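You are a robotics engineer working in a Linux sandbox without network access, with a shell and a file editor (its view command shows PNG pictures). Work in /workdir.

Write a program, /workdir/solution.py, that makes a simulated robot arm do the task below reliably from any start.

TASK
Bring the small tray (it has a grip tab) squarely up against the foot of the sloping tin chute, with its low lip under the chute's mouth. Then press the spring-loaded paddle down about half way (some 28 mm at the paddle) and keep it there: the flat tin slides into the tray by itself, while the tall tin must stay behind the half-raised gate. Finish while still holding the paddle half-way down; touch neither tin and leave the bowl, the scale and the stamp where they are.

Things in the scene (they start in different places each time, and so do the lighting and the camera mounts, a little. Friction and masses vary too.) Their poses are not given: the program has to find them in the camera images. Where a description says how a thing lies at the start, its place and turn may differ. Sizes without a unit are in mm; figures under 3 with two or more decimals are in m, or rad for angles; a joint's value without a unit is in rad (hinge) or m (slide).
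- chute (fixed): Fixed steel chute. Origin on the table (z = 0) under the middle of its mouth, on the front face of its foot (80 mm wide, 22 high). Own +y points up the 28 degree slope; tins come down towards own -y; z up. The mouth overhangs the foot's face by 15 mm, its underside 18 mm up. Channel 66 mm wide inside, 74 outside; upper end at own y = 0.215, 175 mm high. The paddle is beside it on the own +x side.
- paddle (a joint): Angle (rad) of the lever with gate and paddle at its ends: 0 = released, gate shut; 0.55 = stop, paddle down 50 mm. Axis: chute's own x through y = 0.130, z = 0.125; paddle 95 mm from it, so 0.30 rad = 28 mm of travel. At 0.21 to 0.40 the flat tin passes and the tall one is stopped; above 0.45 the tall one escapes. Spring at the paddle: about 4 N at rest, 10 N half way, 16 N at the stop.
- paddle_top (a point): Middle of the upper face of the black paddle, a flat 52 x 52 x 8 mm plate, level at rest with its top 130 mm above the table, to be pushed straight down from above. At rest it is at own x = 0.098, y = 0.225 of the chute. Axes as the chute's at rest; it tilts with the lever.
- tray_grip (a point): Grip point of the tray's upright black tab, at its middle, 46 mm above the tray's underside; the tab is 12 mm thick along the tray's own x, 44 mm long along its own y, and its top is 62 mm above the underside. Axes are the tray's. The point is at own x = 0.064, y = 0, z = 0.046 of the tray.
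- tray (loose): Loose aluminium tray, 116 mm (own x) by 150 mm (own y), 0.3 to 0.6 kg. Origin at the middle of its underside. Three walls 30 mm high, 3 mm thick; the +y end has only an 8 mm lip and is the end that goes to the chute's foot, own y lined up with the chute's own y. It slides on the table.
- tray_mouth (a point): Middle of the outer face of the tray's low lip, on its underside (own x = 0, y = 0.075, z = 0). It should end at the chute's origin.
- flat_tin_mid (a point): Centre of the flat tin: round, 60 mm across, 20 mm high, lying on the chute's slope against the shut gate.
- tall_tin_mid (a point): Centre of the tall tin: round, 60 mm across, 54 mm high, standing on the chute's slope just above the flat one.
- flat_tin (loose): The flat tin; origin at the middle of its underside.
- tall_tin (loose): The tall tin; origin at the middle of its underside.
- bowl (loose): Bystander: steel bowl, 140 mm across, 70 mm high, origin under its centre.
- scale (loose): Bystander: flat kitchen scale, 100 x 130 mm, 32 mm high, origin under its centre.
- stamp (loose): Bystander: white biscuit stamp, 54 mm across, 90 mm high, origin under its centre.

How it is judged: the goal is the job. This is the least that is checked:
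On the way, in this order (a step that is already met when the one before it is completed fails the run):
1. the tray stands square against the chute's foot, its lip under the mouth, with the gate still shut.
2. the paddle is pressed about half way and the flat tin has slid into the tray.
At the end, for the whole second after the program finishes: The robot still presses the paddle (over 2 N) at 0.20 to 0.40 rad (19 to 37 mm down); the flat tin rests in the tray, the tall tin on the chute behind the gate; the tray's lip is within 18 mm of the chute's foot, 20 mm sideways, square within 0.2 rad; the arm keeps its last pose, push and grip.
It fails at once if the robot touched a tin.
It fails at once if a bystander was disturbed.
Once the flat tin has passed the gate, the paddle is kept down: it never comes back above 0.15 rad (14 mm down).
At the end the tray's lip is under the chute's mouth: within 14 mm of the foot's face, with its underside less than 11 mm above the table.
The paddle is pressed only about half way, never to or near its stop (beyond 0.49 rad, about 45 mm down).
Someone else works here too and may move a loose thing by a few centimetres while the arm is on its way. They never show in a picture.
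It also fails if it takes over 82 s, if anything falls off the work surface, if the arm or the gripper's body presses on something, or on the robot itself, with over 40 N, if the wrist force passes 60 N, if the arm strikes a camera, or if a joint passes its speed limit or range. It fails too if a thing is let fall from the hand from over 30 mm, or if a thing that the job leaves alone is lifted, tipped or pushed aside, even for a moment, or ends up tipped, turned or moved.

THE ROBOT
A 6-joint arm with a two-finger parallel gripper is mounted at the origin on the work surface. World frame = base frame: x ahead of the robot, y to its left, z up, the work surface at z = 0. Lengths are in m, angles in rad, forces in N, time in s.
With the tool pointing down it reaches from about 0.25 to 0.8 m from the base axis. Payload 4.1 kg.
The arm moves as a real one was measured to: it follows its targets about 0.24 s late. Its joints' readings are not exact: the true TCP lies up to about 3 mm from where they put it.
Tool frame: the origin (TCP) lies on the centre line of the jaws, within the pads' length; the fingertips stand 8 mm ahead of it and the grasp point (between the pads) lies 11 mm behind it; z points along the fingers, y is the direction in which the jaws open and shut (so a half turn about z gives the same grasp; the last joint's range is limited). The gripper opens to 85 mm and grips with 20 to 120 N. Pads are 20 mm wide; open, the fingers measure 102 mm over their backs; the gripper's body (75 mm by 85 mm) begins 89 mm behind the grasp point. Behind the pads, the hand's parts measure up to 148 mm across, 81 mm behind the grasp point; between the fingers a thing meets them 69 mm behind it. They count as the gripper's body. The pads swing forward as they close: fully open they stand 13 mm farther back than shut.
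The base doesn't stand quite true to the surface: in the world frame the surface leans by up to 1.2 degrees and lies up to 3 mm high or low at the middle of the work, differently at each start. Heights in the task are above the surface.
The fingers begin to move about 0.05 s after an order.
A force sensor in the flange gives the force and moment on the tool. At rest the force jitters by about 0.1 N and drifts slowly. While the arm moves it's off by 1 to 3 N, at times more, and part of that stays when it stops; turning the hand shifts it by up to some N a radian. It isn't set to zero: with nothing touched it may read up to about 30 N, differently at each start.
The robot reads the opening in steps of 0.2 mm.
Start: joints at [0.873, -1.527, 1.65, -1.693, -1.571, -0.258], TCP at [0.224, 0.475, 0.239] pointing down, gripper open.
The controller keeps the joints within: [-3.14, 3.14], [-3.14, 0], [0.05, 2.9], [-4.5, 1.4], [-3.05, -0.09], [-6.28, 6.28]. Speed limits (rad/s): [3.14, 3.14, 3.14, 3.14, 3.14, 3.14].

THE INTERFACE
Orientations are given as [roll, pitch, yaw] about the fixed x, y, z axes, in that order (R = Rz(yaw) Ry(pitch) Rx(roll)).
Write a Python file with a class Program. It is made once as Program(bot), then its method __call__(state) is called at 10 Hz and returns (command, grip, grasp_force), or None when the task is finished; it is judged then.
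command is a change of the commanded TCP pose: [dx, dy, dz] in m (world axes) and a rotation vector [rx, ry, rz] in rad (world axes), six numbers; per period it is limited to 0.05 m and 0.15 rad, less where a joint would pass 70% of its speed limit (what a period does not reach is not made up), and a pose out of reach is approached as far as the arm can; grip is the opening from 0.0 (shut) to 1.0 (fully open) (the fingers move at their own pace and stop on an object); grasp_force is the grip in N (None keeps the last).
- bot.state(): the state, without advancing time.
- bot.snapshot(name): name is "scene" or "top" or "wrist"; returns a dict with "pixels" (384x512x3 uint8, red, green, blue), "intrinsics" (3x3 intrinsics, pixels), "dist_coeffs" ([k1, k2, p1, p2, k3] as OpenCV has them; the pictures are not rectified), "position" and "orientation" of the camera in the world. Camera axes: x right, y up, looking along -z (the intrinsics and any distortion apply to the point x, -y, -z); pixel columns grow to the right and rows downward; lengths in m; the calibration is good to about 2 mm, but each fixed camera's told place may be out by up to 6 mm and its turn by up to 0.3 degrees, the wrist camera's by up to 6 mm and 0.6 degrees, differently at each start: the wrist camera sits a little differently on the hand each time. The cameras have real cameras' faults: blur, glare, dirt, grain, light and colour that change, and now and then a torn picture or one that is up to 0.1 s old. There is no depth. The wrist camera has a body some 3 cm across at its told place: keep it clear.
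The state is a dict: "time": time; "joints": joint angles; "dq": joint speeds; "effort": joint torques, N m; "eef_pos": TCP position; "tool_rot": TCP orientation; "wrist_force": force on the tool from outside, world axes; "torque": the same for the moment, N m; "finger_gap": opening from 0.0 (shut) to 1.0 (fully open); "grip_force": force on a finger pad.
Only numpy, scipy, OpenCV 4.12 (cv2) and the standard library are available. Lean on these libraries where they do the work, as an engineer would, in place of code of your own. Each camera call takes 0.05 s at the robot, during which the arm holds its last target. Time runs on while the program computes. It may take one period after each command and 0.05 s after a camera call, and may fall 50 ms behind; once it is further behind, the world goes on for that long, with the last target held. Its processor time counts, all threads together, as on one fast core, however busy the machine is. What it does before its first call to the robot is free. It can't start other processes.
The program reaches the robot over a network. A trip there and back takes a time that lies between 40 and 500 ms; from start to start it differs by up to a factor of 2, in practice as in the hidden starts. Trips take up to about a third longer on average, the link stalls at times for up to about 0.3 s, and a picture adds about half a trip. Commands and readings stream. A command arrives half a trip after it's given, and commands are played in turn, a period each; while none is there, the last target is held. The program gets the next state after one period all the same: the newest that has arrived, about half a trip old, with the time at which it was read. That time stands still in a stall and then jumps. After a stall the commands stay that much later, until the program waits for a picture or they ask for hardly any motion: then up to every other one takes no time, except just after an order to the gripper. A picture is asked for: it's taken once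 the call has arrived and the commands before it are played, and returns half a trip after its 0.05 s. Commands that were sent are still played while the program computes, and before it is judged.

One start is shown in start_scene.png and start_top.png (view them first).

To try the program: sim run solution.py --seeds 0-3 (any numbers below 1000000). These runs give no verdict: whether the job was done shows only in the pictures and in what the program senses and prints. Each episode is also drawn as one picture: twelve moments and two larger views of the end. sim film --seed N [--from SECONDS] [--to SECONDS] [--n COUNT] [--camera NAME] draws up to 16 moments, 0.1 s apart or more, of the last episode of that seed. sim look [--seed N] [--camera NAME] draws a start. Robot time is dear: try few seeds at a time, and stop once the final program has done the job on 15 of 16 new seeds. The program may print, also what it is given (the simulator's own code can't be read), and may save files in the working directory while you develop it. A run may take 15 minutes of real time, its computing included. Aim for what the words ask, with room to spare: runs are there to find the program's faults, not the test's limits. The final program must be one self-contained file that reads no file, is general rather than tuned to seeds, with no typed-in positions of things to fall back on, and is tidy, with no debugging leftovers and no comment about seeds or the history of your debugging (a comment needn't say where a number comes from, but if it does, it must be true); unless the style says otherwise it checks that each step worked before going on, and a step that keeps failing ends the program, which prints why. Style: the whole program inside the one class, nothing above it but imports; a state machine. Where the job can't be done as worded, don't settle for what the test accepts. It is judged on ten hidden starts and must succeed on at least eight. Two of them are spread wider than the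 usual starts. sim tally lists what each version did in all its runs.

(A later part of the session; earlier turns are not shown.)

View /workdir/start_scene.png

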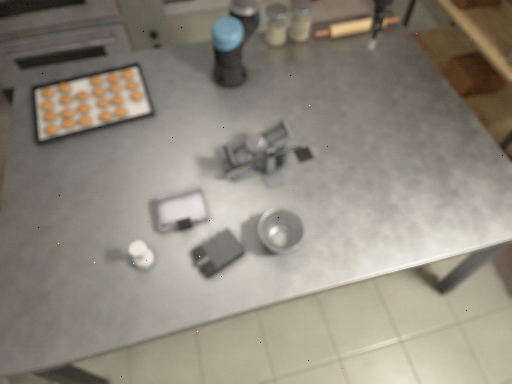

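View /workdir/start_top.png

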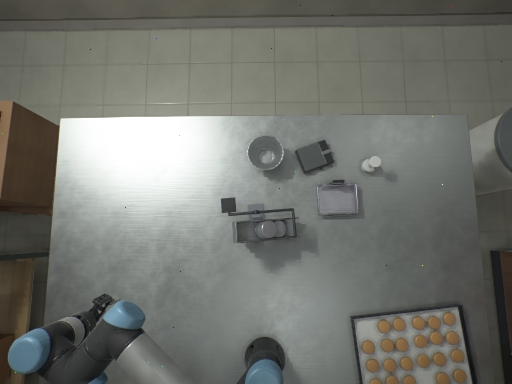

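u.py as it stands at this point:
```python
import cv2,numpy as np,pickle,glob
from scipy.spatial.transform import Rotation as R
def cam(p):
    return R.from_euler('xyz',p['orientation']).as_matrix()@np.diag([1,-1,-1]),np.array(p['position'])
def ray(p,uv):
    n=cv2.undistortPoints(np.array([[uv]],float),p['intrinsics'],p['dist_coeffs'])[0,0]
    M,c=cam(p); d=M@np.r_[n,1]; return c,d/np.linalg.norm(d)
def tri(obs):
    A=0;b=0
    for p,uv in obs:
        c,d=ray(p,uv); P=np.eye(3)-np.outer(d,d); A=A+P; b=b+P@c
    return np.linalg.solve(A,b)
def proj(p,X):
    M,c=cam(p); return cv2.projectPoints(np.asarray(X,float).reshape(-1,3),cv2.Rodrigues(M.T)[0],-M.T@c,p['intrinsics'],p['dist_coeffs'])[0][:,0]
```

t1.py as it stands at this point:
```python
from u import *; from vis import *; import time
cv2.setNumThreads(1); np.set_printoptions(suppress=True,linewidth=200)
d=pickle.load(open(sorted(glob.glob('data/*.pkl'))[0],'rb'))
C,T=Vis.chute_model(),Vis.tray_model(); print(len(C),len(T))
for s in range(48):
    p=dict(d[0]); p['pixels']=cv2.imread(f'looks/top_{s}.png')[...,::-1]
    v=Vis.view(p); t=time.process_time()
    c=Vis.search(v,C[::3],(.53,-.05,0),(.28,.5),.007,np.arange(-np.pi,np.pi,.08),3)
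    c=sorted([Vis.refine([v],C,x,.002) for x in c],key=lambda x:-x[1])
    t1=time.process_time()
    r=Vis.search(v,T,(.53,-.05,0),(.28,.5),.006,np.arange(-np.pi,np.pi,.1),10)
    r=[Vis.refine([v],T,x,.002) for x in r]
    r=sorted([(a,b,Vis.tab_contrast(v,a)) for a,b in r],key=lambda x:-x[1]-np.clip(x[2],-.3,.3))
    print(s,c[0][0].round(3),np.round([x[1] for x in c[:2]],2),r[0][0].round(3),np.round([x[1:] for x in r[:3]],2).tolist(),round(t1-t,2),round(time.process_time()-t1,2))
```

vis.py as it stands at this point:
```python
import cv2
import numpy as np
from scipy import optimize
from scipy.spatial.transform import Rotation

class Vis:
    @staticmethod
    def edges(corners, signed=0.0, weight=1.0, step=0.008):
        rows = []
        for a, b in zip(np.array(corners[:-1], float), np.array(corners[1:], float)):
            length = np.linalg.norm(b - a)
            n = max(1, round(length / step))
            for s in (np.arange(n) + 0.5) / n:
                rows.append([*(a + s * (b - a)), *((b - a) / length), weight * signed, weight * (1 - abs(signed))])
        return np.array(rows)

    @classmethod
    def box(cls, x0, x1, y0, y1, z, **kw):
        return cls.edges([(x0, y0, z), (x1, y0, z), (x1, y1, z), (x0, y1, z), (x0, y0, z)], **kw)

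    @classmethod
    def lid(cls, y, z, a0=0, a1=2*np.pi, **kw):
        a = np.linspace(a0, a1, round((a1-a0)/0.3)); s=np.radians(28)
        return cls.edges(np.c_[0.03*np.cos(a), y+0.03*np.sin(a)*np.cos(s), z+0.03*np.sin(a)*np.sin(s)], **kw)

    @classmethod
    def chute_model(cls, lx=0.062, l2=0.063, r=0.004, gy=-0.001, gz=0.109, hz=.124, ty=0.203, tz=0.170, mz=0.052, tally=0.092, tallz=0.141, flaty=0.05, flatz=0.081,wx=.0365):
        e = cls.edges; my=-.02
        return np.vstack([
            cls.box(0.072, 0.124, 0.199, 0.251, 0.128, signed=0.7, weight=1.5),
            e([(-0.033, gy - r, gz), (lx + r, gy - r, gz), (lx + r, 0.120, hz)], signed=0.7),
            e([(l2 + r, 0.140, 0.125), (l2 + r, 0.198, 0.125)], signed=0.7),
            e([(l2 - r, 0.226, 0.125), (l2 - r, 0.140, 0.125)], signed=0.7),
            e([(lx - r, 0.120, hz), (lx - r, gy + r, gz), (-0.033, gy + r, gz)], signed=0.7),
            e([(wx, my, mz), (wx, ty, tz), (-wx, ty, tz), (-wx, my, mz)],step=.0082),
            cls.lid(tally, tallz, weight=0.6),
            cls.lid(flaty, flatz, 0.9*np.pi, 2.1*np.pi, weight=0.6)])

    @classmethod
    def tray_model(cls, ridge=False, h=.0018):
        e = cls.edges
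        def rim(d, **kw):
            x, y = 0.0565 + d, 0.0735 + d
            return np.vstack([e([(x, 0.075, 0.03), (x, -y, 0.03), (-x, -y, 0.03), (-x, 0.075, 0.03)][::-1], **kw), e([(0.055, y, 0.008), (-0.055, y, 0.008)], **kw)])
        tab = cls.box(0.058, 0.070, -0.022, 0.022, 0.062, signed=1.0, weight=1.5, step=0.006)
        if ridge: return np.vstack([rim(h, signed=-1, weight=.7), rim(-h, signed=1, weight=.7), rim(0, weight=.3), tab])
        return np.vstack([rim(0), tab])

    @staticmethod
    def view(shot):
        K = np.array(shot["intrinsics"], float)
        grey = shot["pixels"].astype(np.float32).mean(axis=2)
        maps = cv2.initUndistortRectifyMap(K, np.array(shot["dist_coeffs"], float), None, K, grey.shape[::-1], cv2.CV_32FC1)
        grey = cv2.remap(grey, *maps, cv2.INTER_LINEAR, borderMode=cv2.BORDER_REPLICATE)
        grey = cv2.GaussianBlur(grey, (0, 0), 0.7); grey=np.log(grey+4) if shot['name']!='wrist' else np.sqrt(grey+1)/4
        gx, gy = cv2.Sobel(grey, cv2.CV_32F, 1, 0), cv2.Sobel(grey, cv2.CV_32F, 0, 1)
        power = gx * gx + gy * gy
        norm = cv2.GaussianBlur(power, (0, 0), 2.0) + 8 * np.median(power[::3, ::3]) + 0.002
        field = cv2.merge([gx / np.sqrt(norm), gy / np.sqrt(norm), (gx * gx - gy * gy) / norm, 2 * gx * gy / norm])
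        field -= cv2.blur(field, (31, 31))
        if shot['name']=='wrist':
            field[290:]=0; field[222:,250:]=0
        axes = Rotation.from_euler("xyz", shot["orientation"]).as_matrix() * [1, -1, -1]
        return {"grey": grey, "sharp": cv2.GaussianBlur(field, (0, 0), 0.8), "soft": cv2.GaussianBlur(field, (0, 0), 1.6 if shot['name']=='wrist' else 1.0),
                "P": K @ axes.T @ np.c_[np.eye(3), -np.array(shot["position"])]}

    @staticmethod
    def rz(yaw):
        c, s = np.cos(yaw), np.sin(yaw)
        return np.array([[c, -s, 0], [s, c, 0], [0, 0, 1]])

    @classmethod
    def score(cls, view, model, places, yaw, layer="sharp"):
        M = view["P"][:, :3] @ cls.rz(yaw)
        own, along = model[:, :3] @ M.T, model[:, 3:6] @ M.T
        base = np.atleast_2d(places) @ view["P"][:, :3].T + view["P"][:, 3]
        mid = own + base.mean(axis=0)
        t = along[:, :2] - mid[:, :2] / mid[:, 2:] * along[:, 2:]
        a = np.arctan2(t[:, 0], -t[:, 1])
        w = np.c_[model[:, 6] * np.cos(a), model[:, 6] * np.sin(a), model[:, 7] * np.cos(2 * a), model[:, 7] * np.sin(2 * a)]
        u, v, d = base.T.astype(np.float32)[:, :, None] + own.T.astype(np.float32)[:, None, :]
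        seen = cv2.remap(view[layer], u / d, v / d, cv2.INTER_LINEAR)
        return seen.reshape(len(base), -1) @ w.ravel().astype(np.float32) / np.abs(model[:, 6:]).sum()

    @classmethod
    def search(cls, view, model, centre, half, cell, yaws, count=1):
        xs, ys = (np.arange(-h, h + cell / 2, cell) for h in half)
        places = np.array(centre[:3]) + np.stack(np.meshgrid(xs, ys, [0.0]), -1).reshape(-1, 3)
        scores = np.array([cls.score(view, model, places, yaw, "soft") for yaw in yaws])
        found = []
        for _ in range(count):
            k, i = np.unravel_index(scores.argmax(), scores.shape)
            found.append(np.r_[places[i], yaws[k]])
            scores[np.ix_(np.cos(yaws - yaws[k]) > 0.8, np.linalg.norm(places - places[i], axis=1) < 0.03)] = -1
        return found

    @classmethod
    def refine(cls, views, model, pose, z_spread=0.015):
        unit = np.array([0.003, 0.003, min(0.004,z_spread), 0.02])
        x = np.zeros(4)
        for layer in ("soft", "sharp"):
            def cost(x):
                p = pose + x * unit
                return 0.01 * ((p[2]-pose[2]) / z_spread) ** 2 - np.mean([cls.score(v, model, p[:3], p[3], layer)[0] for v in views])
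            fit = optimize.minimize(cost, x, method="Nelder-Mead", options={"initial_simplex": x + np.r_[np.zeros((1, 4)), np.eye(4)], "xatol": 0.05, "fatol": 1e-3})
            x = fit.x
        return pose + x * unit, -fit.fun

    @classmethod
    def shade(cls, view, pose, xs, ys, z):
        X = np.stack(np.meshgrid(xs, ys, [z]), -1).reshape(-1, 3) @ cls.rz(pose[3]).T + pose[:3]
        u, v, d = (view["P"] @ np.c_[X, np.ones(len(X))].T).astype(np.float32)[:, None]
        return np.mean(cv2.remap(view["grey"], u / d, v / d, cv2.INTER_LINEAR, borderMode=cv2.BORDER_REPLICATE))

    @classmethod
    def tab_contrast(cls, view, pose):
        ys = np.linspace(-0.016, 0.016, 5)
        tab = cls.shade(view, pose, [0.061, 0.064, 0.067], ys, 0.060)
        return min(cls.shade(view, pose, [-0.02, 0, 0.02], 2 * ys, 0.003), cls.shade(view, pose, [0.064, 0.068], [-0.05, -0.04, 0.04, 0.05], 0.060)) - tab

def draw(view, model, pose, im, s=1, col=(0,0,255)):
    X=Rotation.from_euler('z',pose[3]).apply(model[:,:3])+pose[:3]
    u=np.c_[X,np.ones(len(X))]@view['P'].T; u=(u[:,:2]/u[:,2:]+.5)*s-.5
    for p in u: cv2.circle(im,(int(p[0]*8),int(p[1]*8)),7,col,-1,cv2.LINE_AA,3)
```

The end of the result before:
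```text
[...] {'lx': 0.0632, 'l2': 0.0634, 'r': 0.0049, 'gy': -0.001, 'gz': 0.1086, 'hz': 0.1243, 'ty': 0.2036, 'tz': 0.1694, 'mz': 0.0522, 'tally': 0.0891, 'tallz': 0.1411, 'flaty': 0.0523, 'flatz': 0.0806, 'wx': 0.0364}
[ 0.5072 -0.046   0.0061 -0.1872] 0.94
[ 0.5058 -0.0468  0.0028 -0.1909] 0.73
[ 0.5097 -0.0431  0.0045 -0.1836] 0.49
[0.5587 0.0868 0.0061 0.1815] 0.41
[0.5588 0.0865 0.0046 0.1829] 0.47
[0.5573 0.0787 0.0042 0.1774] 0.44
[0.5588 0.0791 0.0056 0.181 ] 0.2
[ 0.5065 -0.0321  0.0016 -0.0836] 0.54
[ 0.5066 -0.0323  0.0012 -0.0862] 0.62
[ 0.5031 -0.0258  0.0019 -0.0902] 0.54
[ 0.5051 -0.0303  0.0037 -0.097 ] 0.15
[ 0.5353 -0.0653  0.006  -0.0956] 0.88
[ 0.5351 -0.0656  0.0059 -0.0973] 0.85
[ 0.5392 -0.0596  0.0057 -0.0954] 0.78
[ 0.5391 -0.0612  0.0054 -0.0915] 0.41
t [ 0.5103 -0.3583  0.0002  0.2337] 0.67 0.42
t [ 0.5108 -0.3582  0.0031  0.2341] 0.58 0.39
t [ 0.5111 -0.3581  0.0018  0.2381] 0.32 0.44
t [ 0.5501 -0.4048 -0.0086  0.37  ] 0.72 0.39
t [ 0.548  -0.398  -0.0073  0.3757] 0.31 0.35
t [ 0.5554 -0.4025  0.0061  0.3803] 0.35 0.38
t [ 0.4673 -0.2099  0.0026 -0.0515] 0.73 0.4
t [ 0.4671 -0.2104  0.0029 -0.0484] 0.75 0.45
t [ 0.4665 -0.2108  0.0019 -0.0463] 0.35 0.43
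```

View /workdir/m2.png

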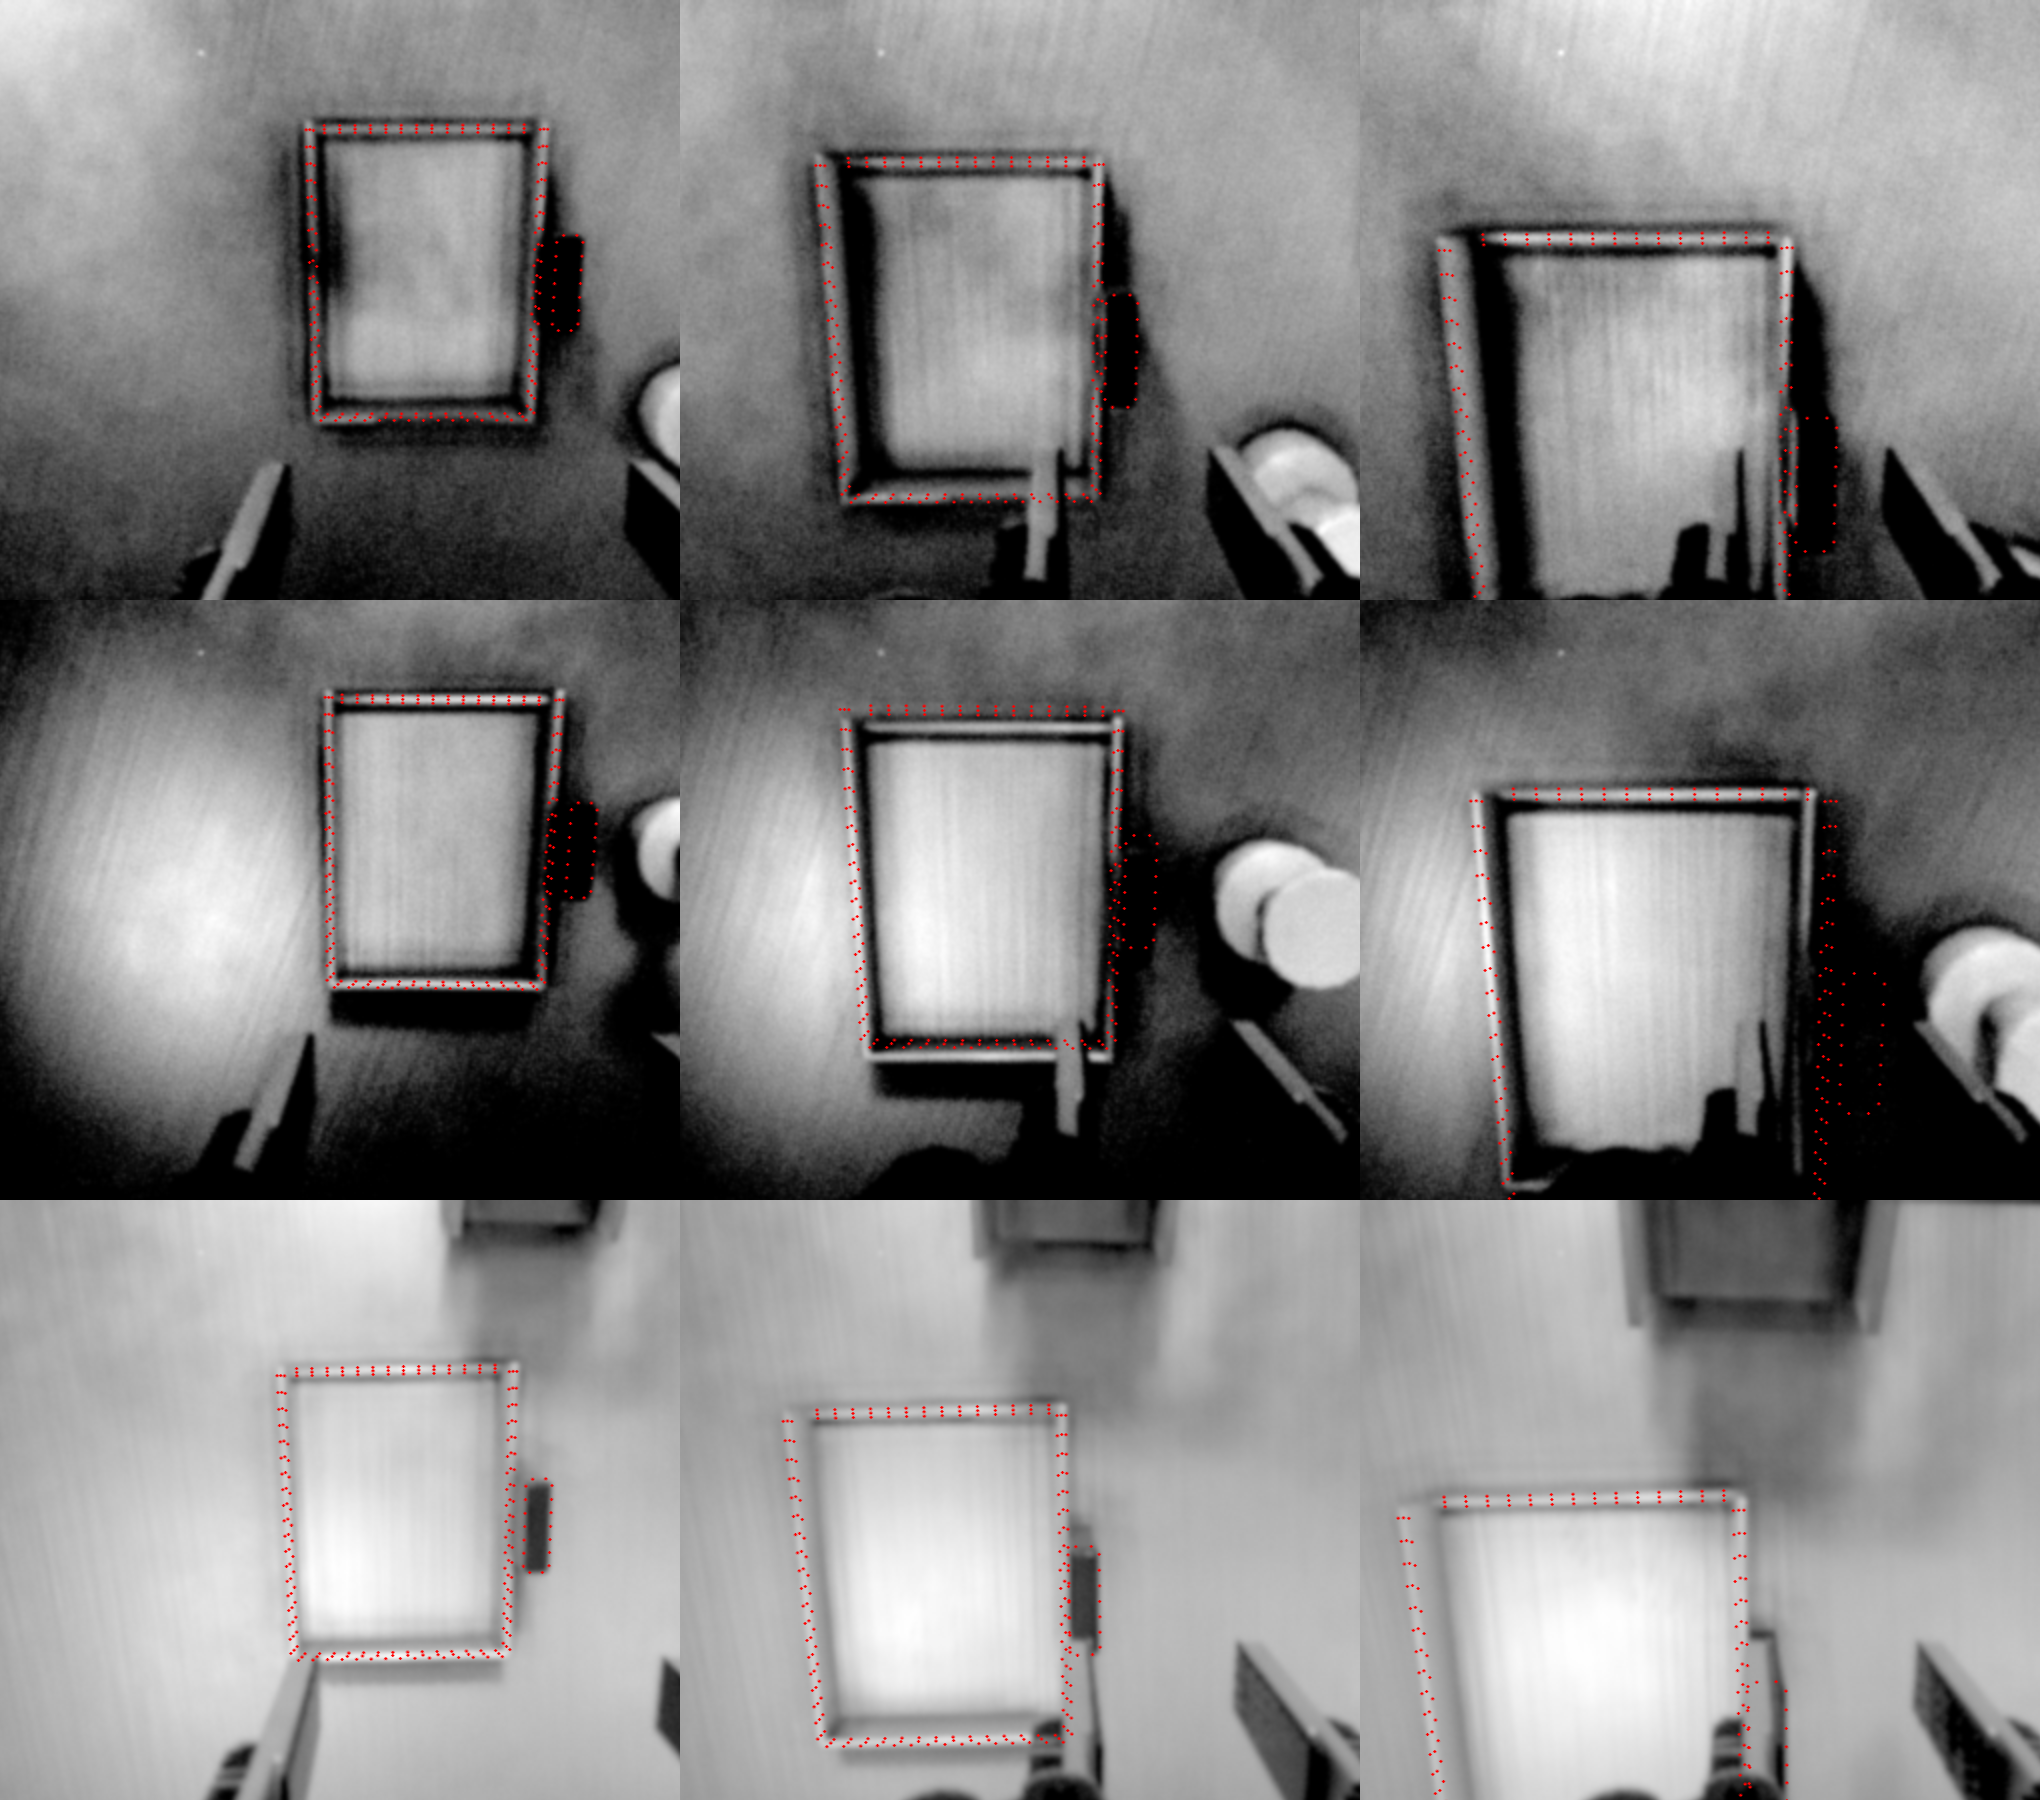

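```bash
cd /workdir; cat > solution.py <<'E'
import cv2
import numpy as np
from scipy import optimize
from scipy.spatial.transform import Rotation


class Program:
    """Docks the tray at the chute, then holds the paddle half way down.

    A state machine: each state is a generator that yields one command per period and
    returns the name of the next state. A thing's pose is [x, y, z, yaw] in the world;
    poses come from fitting models of the things' edges to the pictures.
    """

    PERIOD = 0.1
    TRIES = 3
    QUARTER = np.pi / 2
    WORK_CENTRE, WORK_HALF = (0.53, 0.0, 0.0), (0.28, 0.54)  # the table within the arm's reach

    TIP = 0.008             # fingertips ahead of the TCP
    TRAVEL_Z = 0.24         # TCP height that clears the chute
    CARRY_Z = 0.11          # height of the tray's underside that clears the bystanders
    TAB_X, TAB_THICK = 0.064, 0.012
    GRIP_Z = 0.046          # TCP above the tray's underside: fingertips just above its wall
    LIP_Y = 0.075
    STAND_OFF = 0.032       # lip to foot while the tray goes up or down, clear of the mouth
    HOVER = 0.002           # the tray's clearance over the table on its way in
    STROKE, AJAR = 0.085, 0.45
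    HOLD_FORCE = 90.0

    PADDLE = (0.098, 0.225, 0.130)
    PRESS_ARM = 0.0875      # lever's axis to the near edge of the shut fingertips
    PRESS_ANGLE = 0.30
    PRELOAD, SPRING = 4.0, 225.0  # the paddle's spring, N and N/m

    def __init__(self, bot):
        cv2.setNumThreads(1)
        self.chute_edges = self.chute_model()
        self.tray_outline, self.tray_edges = self.tray_models()
        self.bot = bot
        self.now = bot.state()
        self.target = np.array(self.now["eef_pos"], float)
        self.target_turn = Rotation.from_euler("xyz", self.now["tool_rot"])
        self.opening, self.squeeze = 1.0, self.HOLD_FORCE
        self.camera_error = np.zeros(3)  # of the wrist camera's told place, in the hand's level axes
        self.chute = self.tray = self.tray_view = self.scene_before = None
        self.grip_z = self.free_force = None
        self.failures = {}
        self.enter("survey")

    # ------------------------------------------------------------------ state machine

    def __call__(self, state):
        self.now = state
        while self.state is not None:
            try:
                return next(self.steps), self.opening, self.squeeze
            except StopIteration as finished:
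                self.enter(finished.value)
            except RuntimeError as error:
                print(f"Gave up in state {self.state}: {error}")
                self.enter(None)
        return None

    def enter(self, name):
        self.state = name
        self.steps = getattr(self, name)() if name else None

    def retry(self, why, next_state):
        """Counts a failure of the present state and names the state to go on with."""
        self.failures[self.state] = self.failures.get(self.state, 0) + 1
        if self.failures[self.state] >= self.TRIES:
            raise RuntimeError(f"{why}, {self.TRIES} times")
        print(f"{self.state}: {why}; trying again")
        return next_state

    # ------------------------------------------------------------------ states

    def survey(self):
        """Finds the chute and the tray roughly, in the top camera's picture."""
        yield from self.wait(1)
        view = self.look("top")
        chute, chute_score = self.find_chute(view)
        tray, tray_score = self.find_tray(view)
        if chute_score < 0.5 or tray_score < 0.7:
            return self.retry("the chute or the tray is not in the top picture", "survey")
        self.chute, self.tray = chute, tray
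        return "measure_chute"

    def measure_chute(self):
        """Measures the chute twice, a quarter turn apart, which also shows the wrist camera's error."""
        yield from self.rise(self.TRAVEL_Z)
        self.camera_error = np.zeros(3)
        poses, turns = [], []
        for spot, turn in (((-0.01, 0.07, 0.31), 0.0), ((0.04, 0.075, 0.35), self.QUARTER)):
            yield from self.move(self.on(self.chute, spot), self.chute[3] + turn)
            pose, score = self.locate(self.look("wrist"), self.chute_edges, self.chute_edges, self.chute, 0.024, 0.04)
            if score < 0.22:
                return self.retry("the wrist camera does not see the chute", "measure_chute")
            poses.append(pose)
            turns.append(self.rz(self.chute[3] + turn)[:2, :2])
        apart = poses[0] - poses[1]
        if np.linalg.norm(apart[:3]) > 0.022 or abs(apart[3]) > 0.04:
            return self.retry("the two views of the chute disagree", "measure_chute")
        self.camera_error[:2] = np.linalg.solve(turns[0] - turns[1], apart[:2])
        self.chute = np.mean(poses, axis=0)
        self.chute[:2] = poses[0][:2] - turns[0] @ self.camera_error[:2]
        return "measure_tray"

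    def measure_tray(self):
        """Looks at the whole tray from above, wherever it may have been pushed."""
        yield from self.rise(self.TRAVEL_Z)
        self.opening = self.AJAR
        yield from self.move(self.on(self.tray, (0.03, -0.05, self.TRAVEL_Z)), self.tray[3] + self.QUARTER)
        self.tray_view = self.look("wrist")
        pose, score = self.locate(self.tray_view, self.tray_outline, self.tray_edges, self.tray, 0.07, 0.45)
        if score < 0.3:
            return self.retry("the wrist camera does not see the tray", "stand_clear")
        self.tray = pose
        return "approach_tab"

    def stand_clear(self):
        """Takes the arm out of the top camera's view and finds the tray anew."""
        yield from self.rise(self.TRAVEL_Z + 0.05)
        yield from self.move(self.on(self.chute, (0.0, 0.33, self.TRAVEL_Z + 0.05)))
        tray, score = self.find_tray(self.look("top"))
        if score < 0.7:
            return self.retry("the tray is not in the top picture", "stand_clear")
        self.tray = tray
        return "measure_tray"

    def approach_tab(self):
        """Takes a last look from just above the tab."""
        yield from self.move(self.on(self.tray, (self.TAB_X, -0.045, 0.115)), self.tray[3] + self.QUARTER)
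        view = self.look("wrist")
        pose, score = self.locate(view, self.tray_outline, self.tray_edges, self.tray, 0.05, 0.3)
        if score < 0.25:
            return self.retry("lost sight of the tray", "measure_tray")
        moved = np.linalg.norm(pose[:2] - self.tray[:2]) > 0.006 or abs(pose[3] - self.tray[3]) > 0.05
        earlier, self.tray_view = self.tray_view, view
        if moved:
            self.tray = pose
            return self.retry("the tray has moved", "approach_tab")
        self.tray, _ = self.polish([view, earlier], self.tray_edges, pose)
        return "grip_tab"

    def grip_tab(self):
        """Straddles the tab and shuts the fingers on it."""
        yield from self.move(self.on(self.tray, (self.TAB_X, 0.0, 0.085)), self.tray[3] + self.QUARTER)
        grip = self.on(self.tray, (self.TAB_X, 0.0, self.GRIP_Z))
        if (yield from self.feel(grip, 8.0, speed=0.03, lead=0.010)):
            return self.retry("a finger met something on the way down", "measure_tray")
        yield from self.settle()
        self.free_force = yield from self.mean_force()
        gap = yield from self.set_fingers(0.0)
        if abs(gap - self.TAB_THICK) > 0.005:
            yield from self.set_fingers(self.AJAR)
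            return self.retry(f"the fingers shut to {gap * 1000:.0f} mm, not on the tab", "measure_tray")
        return "carry_tray"

    def carry_tray(self):
        """Lifts the tray over the bystanders and brings it down in front of the chute."""
        front = [self.own(self.chute, self.on(self.tray, (x, self.LIP_Y, 0.0))) for x in (-0.058, 0.058)]
        overlap = max(p[1] for p in front) + self.STAND_OFF
        if overlap > 0 and min(abs(p[0]) for p in front) < 0.09:
            yield from self.move(self.target + [0, 0, self.HOVER], settle=False)
            yield from self.move(self.target - self.rz(self.chute[3]) @ [0, overlap, 0], speed=0.05, settle=False)
        high = self.dock_point(self.STAND_OFF, self.CARRY_Z)
        yield from self.move([*self.target[:2], high[2]], speed=0.12, settle=False)
        yield from self.move(high, self.chute[3] + self.QUARTER, speed=0.15)
        if not self.holds_tab():
            return self.retry("the tab has left the fingers", "stand_clear")
        yield from self.move(self.dock_point(self.STAND_OFF, 0.014), speed=0.10)
        return "find_table"

    def find_table(self):
        """Lowers the tray until the table bears it."""
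        touch = yield from self.feel(self.dock_point(self.STAND_OFF, -0.015), 7.0, speed=0.008, lead=0.003)
        if not touch:
            raise RuntimeError("the tray did not meet the table")
        self.grip_z = self.target[2] - self.chute[2] - self.GRIP_Z
        return "dock_tray"

    def dock_tray(self):
        """Moves the lip in under the mouth until it meets the foot, and lets go."""
        height = self.grip_z + self.HOVER
        yield from self.move(self.dock_point(self.STAND_OFF, height), settle=False)
        yield from self.move(self.dock_point(0.011, height), speed=0.03)
        touch = yield from self.feel(self.dock_point(-0.012, height), 5.0, speed=0.008, lead=0.003)
        if not touch:
            raise RuntimeError("the lip did not meet the chute's foot")
        yield from self.move(self.target - [0, 0, self.HOVER])
        yield from self.set_fingers(self.AJAR)
        self.tray = np.r_[self.on(self.chute, (0.0, -self.LIP_Y, 0.0)), self.chute[3]]
        return "check_dock"

    def check_dock(self):
        """Checks from above that the tray stands square against the foot."""
        yield from self.move(self.target + [0, 0, 0.045], speed=0.10, settle=False)
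        yield from self.move(self.on(self.tray, (0.04, -0.04, 0.18)))
        self.tray_view = self.look("wrist")
        pose, score = self.locate(self.tray_view, self.tray_outline, self.tray_edges, self.tray, 0.04, 0.2)
        if score < 0.22:
            return self.retry("the wrist camera does not see the tray", "check_dock")
        self.tray = pose
        side, gap, _ = self.own(self.chute, self.on(pose, (0.0, self.LIP_Y, 0.0)))
        skew = pose[3] - self.chute[3]
        print(f"Tray's lip: {-gap * 1000:.1f} mm from the foot, {side * 1000:.1f} mm sideways, {skew:.3f} rad askew")
        if abs(side) > 0.011 or abs(gap) > 0.009 or abs(skew) > 0.08:
            return self.retry("the tray is not square against the foot", "approach_tab")
        return "approach_paddle"

    def approach_paddle(self):
        """Brings the shut fingers over the paddle and checks that the tray has stayed in place."""
        self.opening, self.squeeze = 0.0, 60.0
        x, y, z = self.PADDLE
        yield from self.move([*self.target[:2], self.TRAVEL_Z], settle=False)
        yield from self.move(self.on(self.chute, (x, y, self.TRAVEL_Z)), self.chute[3], settle=False)
        yield from self.move(self.on(self.chute, (x, y, z + self.TIP + 0.020)), speed=0.12)
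        self.scene_before = self.look("scene")
        return "press_paddle"

    def press_paddle(self):
        """Feels for the paddle's top, then follows its arc half way down."""
        x, y, z = self.PADDLE
        rest_force = yield from self.mean_force()
        trace = yield from self.feel(self.on(self.chute, (x, y, z + self.TIP - 0.022)), 6.0, speed=0.010, lead=0.005, back_off=False)
        if not trace:
            return self.retry("the fingers did not meet the paddle", "approach_paddle")
        top = self.spring_onset(*np.transpose(trace))
        goal = self.on(self.chute, (x, y - self.PRESS_ARM * (1 - np.cos(self.PRESS_ANGLE)), 0.0))
        goal[2] = top - self.PRESS_ARM * np.sin(self.PRESS_ANGLE)
        yield from self.move(goal, speed=0.03)
        push = (yield from self.mean_force())[2] - rest_force[2]
        print(f"Paddle: {(top - self.now['eef_pos'][2]) * 1000:.1f} mm down, {push:.1f} N")
        return "check_tin"

    def check_tin(self):
        """Keeps the paddle down until the flat tin lies in the tray."""
        yield from self.wait(10)
        self.look("scene")
        return None

    def dock_point(self, gap, height):
        """The TCP's place for a held tray, its lip `gap` from the foot, its underside at `height`."""
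        return self.on(self.chute, (self.TAB_X, -self.LIP_Y - gap, self.GRIP_Z + height))

    def holds_tab(self):
        return abs(self.now["finger_gap"] * self.STROKE - self.TAB_THICK) < 0.006

    def spring_onset(self, heights, forces):
        """The height at which the spring's force sets in, by fitting its curve to the readings."""
        tops = np.arange(heights.min(), heights.max(), 0.0002)
        depth = tops[:, None] - heights
        spring = np.clip(depth / 0.0005, 0, 1) * (self.PRELOAD + self.SPRING * depth)
        return tops[np.var(forces - spring, axis=1).argmin()]

    # ------------------------------------------------------------------ motion

    def step_to(self, place, turn=None):
        """The command that takes the commanded pose to the given one."""
        turn = self.target_turn if turn is None else turn
        command = np.r_[place - self.target, (turn * self.target_turn.inv()).as_rotvec()]
        self.target, self.target_turn = np.array(place), turn
        return command

    def wait(self, periods):
        for _ in range(periods):
            yield np.zeros(6)

    def move(self, place, yaw=None, speed=0.25, settle=True):
        """A smooth straight move with the tool pointing down; `speed` is the mean speed."""
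        start, start_turn = self.target, self.target_turn
        turn = start_turn if yaw is None else Rotation.from_euler("xyz", [np.pi, 0, yaw])
        swing = (turn * start_turn.inv()).as_rotvec()
        seconds = max(np.linalg.norm(place - start) / speed, np.linalg.norm(swing) / 0.85, 0.3)
        periods = int(np.ceil(seconds / self.PERIOD))
        for share in (1 - np.cos(np.pi * np.arange(1, periods + 1) / periods)) / 2:
            yield self.step_to(start + share * (place - start), Rotation.from_rotvec(share * swing) * start_turn)
        if settle:
            yield from self.settle()

    def rise(self, height):
        if self.target[2] < height - 0.02:
            yield from self.move([*self.target[:2], height], speed=0.15, settle=False)

    def settle(self):
        """Waits until the arm stands still at its target."""
        for _ in range(25):
            yield np.zeros(6)
            miss = np.linalg.norm(self.now["eef_pos"] - self.target)
            if miss < 0.001 and np.abs(self.now["dq"]).max() < 0.01:
                return
        if miss > 0.005:
            raise RuntimeError(f"the arm stays {miss * 1000:.0f} mm from its target")

    def mean_force(self):
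        readings = []
        for _ in range(3):
            yield np.zeros(6)
            readings.append(self.now["wrist_force"])
        return np.mean(readings, axis=0)

    def feel(self, place, limit, speed, lead, back_off=True):
        """Creeps towards `place` until something resists with `limit` N.

        The target never leads the last reading by more than `lead`, so a slow link cannot
        drive the hand far into what it meets. Returns the (height, force) readings up to
        the touch, or None if nothing was met.
        """
        start, zero = self.target, np.array(self.now["wrist_force"])
        length = np.linalg.norm(place - start)
        way = (place - start) / length
        sent, trace = 0.0, []
        for _ in range(int(length / min(speed, lead) / self.PERIOD) + 30):
            reached = (self.now["eef_pos"] - start) @ way
            force = (zero - self.now["wrist_force"]) @ way
            trace.append((self.now["eef_pos"][2], force))
            if force > limit:
                if back_off:
                    yield self.step_to(start + reached * way)
                return trace
            if reached > length - 0.001:
                yield self.step_to(place)
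                return None
            sent = max(sent, min(sent + speed * self.PERIOD, reached + lead, length))
            yield self.step_to(start + sent * way)
        raise RuntimeError("the arm does not follow its target")

    def set_fingers(self, opening):
        """Moves the fingers, waits until they have stopped and returns their gap."""
        self.opening, self.squeeze = opening, self.HOLD_FORCE
        gaps = [self.now["finger_gap"]]
        for _ in range(25):
            yield np.zeros(6)
            gaps.append(self.now["finger_gap"])
            there = abs(gaps[-1] - opening) < 0.03 or (opening < gaps[0] and self.now["grip_force"] > self.squeeze / 2)
            if there and np.ptp(gaps[-3:]) < 0.005:
                break
        return gaps[-1] * self.STROKE

    # ------------------------------------------------------------------ geometry

    @staticmethod
    def rz(yaw):
        c, s = np.cos(yaw), np.sin(yaw)
        return np.array([[c, -s, 0], [s, c, 0], [0, 0, 1]])

    def on(self, pose, point):
        """A point of a thing, from its own axes to the world's."""
        return np.asarray(point) @ self.rz(pose[3]).T + pose[:3]

    def own(self, pose, point):
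        return (point - pose[:3]) @ self.rz(pose[3])

    @staticmethod
    def edges(corners, signed=0.0, weight=1.0, step=0.008):
        """Samples a polyline into rows of [point, direction, signed weight, unsigned weight].

        Seen from above, signed > 0 expects the darker side on the left, signed < 0 on the
        right, and signed = 0 takes either.
        """
        corners, rows = np.array(corners, float), []
        for a, b in zip(corners[:-1], corners[1:]):
            length = np.linalg.norm(b - a)
            count = max(1, round(length / step))
            for share in (np.arange(count) + 0.5) / count:
                rows.append([*(a + share * (b - a)), *((b - a) / length), weight * signed, weight * (1 - abs(signed))])
        return np.array(rows)

    def rectangle(self, x0, x1, y0, y1, z, **style):
        return self.edges([(x0, y0, z), (x1, y0, z), (x1, y1, z), (x0, y1, z), (x0, y0, z)], **style)

    def lid(self, y, z, slope, first=0.0, last=2 * np.pi, **style):
        """An arc of a tin's upper rim."""
        angles = np.linspace(first, last, round((last - first) / 0.3))
        across, along = 0.03 * np.cos(angles), 0.03 * np.sin(angles)
        return self.edges(np.c_[across, y + along * np.cos(slope), z + along * np.sin(slope)], **style)

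    def chute_model(self):
        """The chute with its gate shut. Sizes that the task does not give were measured in wrist pictures."""
        slope = np.radians(28)
        return np.vstack([
            self.rectangle(0.072, 0.124, 0.199, 0.251, 0.128, signed=0.7, weight=1.5),  # paddle
            self.edges([(-0.033, -0.006, 0.109), (0.068, -0.006, 0.109), (0.068, 0.120, 0.124)], signed=0.7),  # lever
            self.edges([(0.058, 0.120, 0.124), (0.058, 0.004, 0.109), (-0.033, 0.004, 0.109)], signed=0.7),
            self.edges([(0.068, 0.140, 0.125), (0.068, 0.198, 0.125)], signed=0.7),
            self.edges([(0.058, 0.226, 0.125), (0.058, 0.140, 0.125)], signed=0.7),
            self.edges([(0.0365, -0.02, 0.052), (0.0365, 0.2035, 0.17), (-0.0365, 0.2035, 0.17), (-0.0365, -0.02, 0.052)]),  # walls
            self.lid(0.089, 0.141, slope, weight=0.6),  # tall tin
            self.lid(0.052, 0.081, slope, 0.9 * np.pi, 2.1 * np.pi, weight=0.6),  # flat tin
        ])

    def tray_models(self):
        """The tray as a plain outline, and for close views with its rim as a bright line."""
        def rim(out, **style):
            x, y = 0.0565 + out, 0.0735 + out
            walls = self.edges([(-x, 0.075, 0.03), (-x, -y, 0.03), (x, -y, 0.03), (x, 0.075, 0.03)], **style)
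            return np.vstack([walls, self.edges([(0.055, y, 0.008), (-0.055, y, 0.008)], **style)])

        tab = self.rectangle(0.058, 0.070, -0.022, 0.022, 0.062, signed=1.0, weight=1.5, step=0.006)
        line = [rim(0.0018, signed=-1.0, weight=0.7), rim(-0.0018, signed=1.0, weight=0.7), rim(0.0, weight=0.3)]
        return np.vstack([rim(0.0), tab]), np.vstack([*line, tab])

    # ------------------------------------------------------------------ vision

    def look(self, camera):
        shot = self.bot.snapshot(camera)
        self.now = self.bot.state()
        return self.prepare(shot, camera == "wrist", self.now["tool_rot"][2])

    def prepare(self, shot, wrist, hand_yaw):
        """Turns a picture into a projection matrix and fields of edge direction that ignore brightness."""
        K = np.array(shot["intrinsics"], float)
        grey = cv2.undistort(shot["pixels"].astype(np.float32).mean(axis=2), K, np.array(shot["dist_coeffs"], float))
        grey = cv2.GaussianBlur(grey, (0, 0), 0.7)
        grey = np.sqrt(grey + 1) / 4 if wrist else np.log(grey + 4)
        gx, gy = cv2.Sobel(grey, cv2.CV_32F, 1, 0), cv2.Sobel(grey, cv2.CV_32F, 0, 1)
        power = gx * gx + gy * gy
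        norm = cv2.GaussianBlur(power, (0, 0), 2.0) + 8 * np.median(power[::3, ::3]) + 0.002
        field = cv2.merge([gx / np.sqrt(norm), gy / np.sqrt(norm), (gx * gx - gy * gy) / norm, 2 * gx * gy / norm])
        field -= cv2.blur(field, (31, 31))
        eye = np.array(shot["position"], float)
        if wrist:
            field[290:] = field[222:, 250:] = 0  # the hand's own parts
            eye -= self.rz(hand_yaw) @ self.camera_error
        axes = Rotation.from_euler("xyz", shot["orientation"]).as_matrix() * [1, -1, -1]
        return {"P": K @ axes.T @ np.c_[np.eye(3), -eye], "grey": grey,
                "sharp": cv2.GaussianBlur(field, (0, 0), 0.8),
                "soft": cv2.GaussianBlur(field, (0, 0), 1.6 if wrist else 1.0)}

    def score(self, view, model, places, yaw, layer):
        """How well the model's edges lie on the picture's at each of the places; about 1 at best."""
        M = view["P"][:, :3] @ self.rz(yaw)
        points, along = model[:, :3] @ M.T, model[:, 3:6] @ M.T
        origins = np.atleast_2d(places) @ view["P"][:, :3].T + view["P"][:, 3]
        middle = points + origins.mean(axis=0)
        tangent = along[:, :2] - middle[:, :2] / middle[:, 2:] * along[:, 2:]
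        normal = np.arctan2(tangent[:, 0], -tangent[:, 1])
        weights = model[:, [6, 6, 7, 7]] * np.c_[np.cos(normal), np.sin(normal), np.cos(2 * normal), np.sin(2 * normal)]
        u, v, w = origins.T.astype(np.float32)[:, :, None] + points.T.astype(np.float32)[:, None, :]
        seen = cv2.remap(view[layer], u / w, v / w, cv2.INTER_LINEAR)
        return seen.reshape(len(origins), -1) @ weights.ravel().astype(np.float32) / np.abs(model[:, 6:]).sum()

    def search(self, view, model, centre, half, cell, count=1):
        """The best distinct poses on a grid; `half` and `cell` are given for x, y, z and yaw."""
        *axes, yaws = (c + s * np.arange(-round(h / s), round(h / s) + 1) for c, h, s in zip(centre, half, cell))
        places = np.stack(np.meshgrid(*axes), axis=-1).reshape(-1, 3)
        scores = np.array([self.score(view, model, places, yaw, "soft") for yaw in yaws])
        found = []
        for _ in range(count):
            k, i = np.unravel_index(scores.argmax(), scores.shape)
            found.append(np.r_[places[i], yaws[k]])
            scores[np.ix_(np.cos(yaws - yaws[k]) > 0.8, np.linalg.norm(places - places[i], axis=1) < 4 * cell[0])] = -1
        return found

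    def polish(self, views, model, pose, z_slack=0.02):
        """Climbs to the nearest best pose; returns it with its score."""
        unit = np.array([0.002, 0.002, min(0.003, z_slack), 0.015])

        def cost(x):
            p = pose + x * unit
            fit = np.mean([self.score(view, model, p[:3], p[3], "sharp")[0] for view in views])
            return 0.01 * ((p[2] - pose[2]) / z_slack) ** 2 - fit

        options = {"initial_simplex": np.r_[np.zeros((1, 4)), np.eye(4)], "xatol": 0.05, "fatol": 1e-3}
        best = optimize.minimize(cost, np.zeros(4), method="Nelder-Mead", options=options)
        return pose + best.x * unit, -best.fun

    def locate(self, view, outline, model, guess, reach, swing):
        """The pose, within `reach` and `swing` of the guess, that fits a wrist picture best."""
        fits = []
        for rough in self.search(view, outline, guess, (reach, reach, 0, swing), (0.003, 0.003, 1, 0.04), count=3):
            near, = self.search(view, model, rough, (0.009, 0.009, 0.015, 0.04), (0.0015, 0.0015, 0.005, 0.02))
            fits.append(self.polish([view], model, near))
        return max(fits, key=lambda fit: fit[1])

    def scan_table(self, view, sparse, model, count):
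        """Candidate poses, with their scores, anywhere within reach and at any turn."""
        rough = self.search(view, sparse, (*self.WORK_CENTRE, 0.0), (*self.WORK_HALF, 0, np.pi), (0.007, 0.007, 1, 0.09), count)
        return [self.polish([view], model, pose, z_slack=0.002) for pose in rough]

    def find_chute(self, view):
        return max(self.scan_table(view, self.chute_edges[::4], self.chute_edges, 4), key=lambda fit: fit[1])

    def find_tray(self, view):
        """The black tab tells the tray from the scale, and one of its ends from the other."""
        fits = self.scan_table(view, self.tray_outline[::2], self.tray_outline, 12)
        return max(((pose, score + self.tab_contrast(view, pose)) for pose, score in fits), key=lambda fit: fit[1])

    def sample(self, view, points):
        u, v, w = (view["P"] @ np.c_[points, np.ones(len(points))].T).astype(np.float32)[:, None]
        return cv2.remap(view["grey"], u / w, v / w, cv2.INTER_LINEAR, borderMode=cv2.BORDER_REPLICATE)[0]

    def tab_contrast(self, view, pose):
        """How much darker the tab is than both the tray's floor and the table beside it."""
        def shade(xs, ys, z):
            return self.sample(view, self.on(pose, [(x, y, z) for x in xs for y in ys])).mean()

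        along = np.linspace(-0.016, 0.016, 5)
        floor, beside = shade((-0.02, 0, 0.02), 2 * along, 0.003), shade((0.064, 0.068), (-0.05, -0.04, 0.04, 0.05), 0.06)
        return np.clip(min(floor, beside) - shade((0.061, 0.064, 0.067), along, 0.06), -0.3, 0.3)
E
cat > wrap.txt <<'E'


import pickle, time
Base = Program
class Program(Base):
    def __init__(s, bot):
        s.L=[]; s.S=[]; s.F=[]; s.t0=str(int(time.time()*10)); Base.__init__(s, bot)
    def enter(s, name):
        print(f"{s.now['time']:.1f} -> {name}"); Base.enter(s, name)
        if name is None:
            for c in ('top','scene','wrist'): s.look(c)
            pickle.dump(dict(L=s.L,S=s.S,F=s.F,chute=s.chute,tray=s.tray,e=s.camera_error),open(f'/workdir/data/r{s.t0}.pkl','wb')); print('log',s.t0,'chute',np.round(s.chute,4),'e',s.camera_error.round(4),'gz',s.grip_z)
    def prepare(s, shot, wrist, yaw):
        s.S.append(dict(shot,st=s.state,wrist=wrist,yaw=yaw,e=s.camera_error.copy(),now=s.now)); return Base.prepare(s, shot, wrist, yaw)
    def locate(s,*a):
        r=Base.locate(s,*a); print('   fit',r[0].round(4),round(r[1],2)); s.F.append((len(s.S)-1,a[3].copy(),r)); return r
    def __call__(s, st):
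        s.L.append((s.state,s.target.copy(),st)); return Base.__call__(s, st)
E
cat > t1.py <<'E'
from u import *; from solution import Program; import time
np.set_printoptions(suppress=True,linewidth=200)
d=pickle.load(open(sorted(glob.glob('data/p*.pkl'))[0],'rb'))
class B:
    def state(s): return d[0]['state']
P=Program(B())
for f in sorted(glob.glob('looks/top_*'),key=lambda f:int(f[10:-4])):
    p=dict(d[0]); p['pixels']=cv2.imread(f)[...,::-1]
    v=P.prepare(p,False,0); t=time.process_time()
    c=P.find_chute(v); r=P.find_tray(v)
    print(f,c[0].round(3),round(c[1],2),r[0].round(3),round(r[1],2),round(time.process_time()-t,2))
E
OMP_NUM_THREADS=1 python3 t1.py
```

```text
looks/top_0.png [ 0.512 -0.045  0.001 -0.19 ] 0.75 [ 0.487 -0.396  0.001 -0.401] 1.14 3.22
looks/top_1.png [ 0.558  0.071 -0.001  0.193] 0.72 [ 0.515 -0.357 -0.     0.253] 1.17 3.1
looks/top_2.png [ 0.51  -0.025 -0.    -0.178] 0.79 [ 0.581 -0.246 -0.     0.103] 1.07 3.21
looks/top_3.png [ 0.537  0.021 -0.     0.006] 0.92 [ 0.422 -0.255 -0.001  0.033] 1.1 3.14
looks/top_4.png [ 0.471  0.102 -0.    -0.194] 0.7 [ 0.546 -0.171 -0.     0.15 ] 1.12 3.4
looks/top_5.png [ 0.511 -0.034  0.    -0.079] 0.9 [ 0.559 -0.405  0.001  0.376] 1.21 3.31
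looks/top_6.png [ 0.503  0.095 -0.    -0.064] 0.79 [ 0.43  -0.223 -0.     0.36 ] 1.11 2.83
looks/top_7.png [ 0.434  0.075 -0.    -0.146] 0.89 [ 0.459 -0.368 -0.    -0.067] 1.13 2.76
looks/top_8.png [ 0.453  0.055 -0.     0.085] 0.84 [ 0.371 -0.308 -0.    -0.295] 1.17 2.7
looks/top_9.png [ 0.591 -0.078 -0.001  0.126] 0.81 [ 0.459 -0.282 -0.     0.306] 1.17 2.8
looks/top_10.png [ 0.492 -0.03  -0.001 -0.167] 0.8 [ 0.475 -0.182 -0.     0.177] 1.15 3.06
looks/top_11.png [ 0.503 -0.075 -0.001 -0.194] 0.7 [ 0.47  -0.331 -0.    -0.198] 1.08 3.03
looks/top_12.png [ 0.455  0.012 -0.001 -0.146] 0.91 [ 0.482 -0.185 -0.001 -0.223] 1.17 3.38
looks/top_13.png [ 0.54  -0.075 -0.    -0.08 ] 0.89 [ 0.487 -0.194 -0.    -0.01 ] 1.02 3.42
looks/top_14.png [ 0.597 -0.073  0.     0.122] 0.88 [ 0.625 -0.241 -0.     0.14 ] 1.11 3.35
looks/top_15.png [ 0.463 -0.049 -0.001 -0.207] 0.8 [ 0.457 -0.283  0.     0.347] 1.11 3.42
looks/top_16.png [ 0.404  0.099 -0.001 -0.053] 0.93 [ 0.504 -0.229 -0.     0.168] 1.21 3.41
looks/top_17.png [ 0.524  0.002  0.    -0.068] 0.9 [ 0.47  -0.329  0.001  0.389] 1.19 3.41
looks/top_18.png [ 0.589 -0.078 -0.    -0.188] 0.67 [ 0.466 -0.173 -0.     0.269] 1.15 3.29
looks/top_19.png [ 0.487  0.097 -0.001 -0.183] 0.94 [ 0.426 -0.336 -0.     0.093] 1.25 2.5
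looks/top_20.png [ 0.517  0.065 -0.001  0.003] 0.82 [ 0.43  -0.294  0.    -0.357] 1.15 2.62
looks/top_21.png [ 0.541 -0.019  0.    -0.153] 0.88 [ 0.509 -0.24  -0.001 -0.21 ] 1.05 2.82
looks/top_22.png [0.571 0.027 0.    0.065] 0.87 [ 0.479 -0.425 -0.001 -0.113] 1.09 3.04
looks/top_23.png [ 0.522 -0.043 -0.    -0.184] 0.8 [ 0.595 -0.252 -0.001 -0.078] 1.08 2.92
looks/top_24.png [ 0.438  0.04  -0.    -0.026] 0.88 [ 0.518 -0.34  -0.    -0.406] 1.22 2.68
looks/top_25.png [ 0.506 -0.057 -0.    -0.036] 0.78 [ 0.587 -0.187 -0.001  0.231] 1.04 2.79
looks/top_26.png [ 0.545  0.071 -0.     0.061] 0.68 [ 0.462 -0.387  0.    -0.004] 1.09 2.93
looks/top_27.png [ 0.518 -0.066 -0.    -0.102] 0.81 [ 0.459 -0.209 -0.     0.274] 1.13 2.9
looks/top_28.png [ 0.481 -0.072 -0.001 -0.203] 0.8 [ 0.363 -0.365  0.    -0.365] 1.16 2.92
looks/top_29.png [ 0.425 -0.038 -0.    -0.075] 0.88 [ 0.489 -0.27  -0.001  0.305] 1.08 2.86
looks/top_30.png [ 0.422 -0.052 -0.     0.058] 0.96 [ 0.435 -0.267 -0.001 -0.079] 1.3 2.95
looks/top_31.png [ 0.505  0.021 -0.001 -0.047] 0.68 [ 0.524 -0.243 -0.    -0.291] 1.05 3.31
looks/top_32.png [ 0.543  0.093  0.001 -0.051] 0.95 [ 0.464 -0.246 -0.     0.347] 1.3 3.5
looks/top_33.png [ 0.461  0.016  0.    -0.117] 0.85 [ 0.556 -0.253  0.    -0.171] 1.05 3.63
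looks/top_34.png [ 0.449 -0.01  -0.001  0.031] 0.79 [ 0.553 -0.274 -0.    -0.295] 1.1 3.77
looks/top_35.png [0.466 0.015 0.    0.194] 0.69 [ 0.481 -0.408  0.    -0.136] 1.15 4.03
looks/top_36.png [ 0.449 -0.05  -0.    -0.059] 0.84 [ 0.467 -0.177 -0.     0.28 ] 0.96 3.86
looks/top_37.png [ 0.446 -0.041  0.     0.093] 0.92 [ 0.584 -0.302  0.001 -0.279] 1.3 3.55
looks/top_38.png [ 0.588 -0.035 -0.     0.025] 0.88 [ 0.413 -0.399 -0.     0.064] 1.16 2.94
looks/top_39.png [ 0.569 -0.092 -0.001 -0.077] 0.81 [ 0.534 -0.275 -0.    -0.144] 0.99 3.24
looks/top_40.png [ 0.531  0.005  0.    -0.17 ] 0.91 [ 0.445 -0.368 -0.    -0.351] 1.17 2.98
looks/top_41.png [ 0.503 -0.006  0.     0.123] 0.84 [ 0.487 -0.186 -0.    -0.084] 1.19 3.2
looks/top_42.png [ 0.521 -0.053  0.     0.04 ] 0.85 [ 0.594 -0.258 -0.     0.198] 1.09 3.36
looks/top_43.png [ 0.522 -0.116  0.001  0.121] 0.83 [ 0.538 -0.347  0.    -0.2  ] 0.94 3.66
looks/top_44.png [ 0.455 -0.092 -0.     0.211] 0.88 [ 0.559 -0.194 -0.001  0.337] 1.03 3.21
looks/top_45.png [0.555 0.005 0.    0.121] 0.86 [ 0.572 -0.336  0.    -0.006] 1.53 2.87
looks/top_46.png [ 0.56  -0.04  -0.001  0.057] 0.77 [ 0.583 -0.178 -0.    -0.333] 0.99 2.56
looks/top_47.png [ 0.511 -0.075  0.    -0.132] 0.91 [ 0.542 -0.297 -0.001  0.23 ] 1.07 2.84
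```

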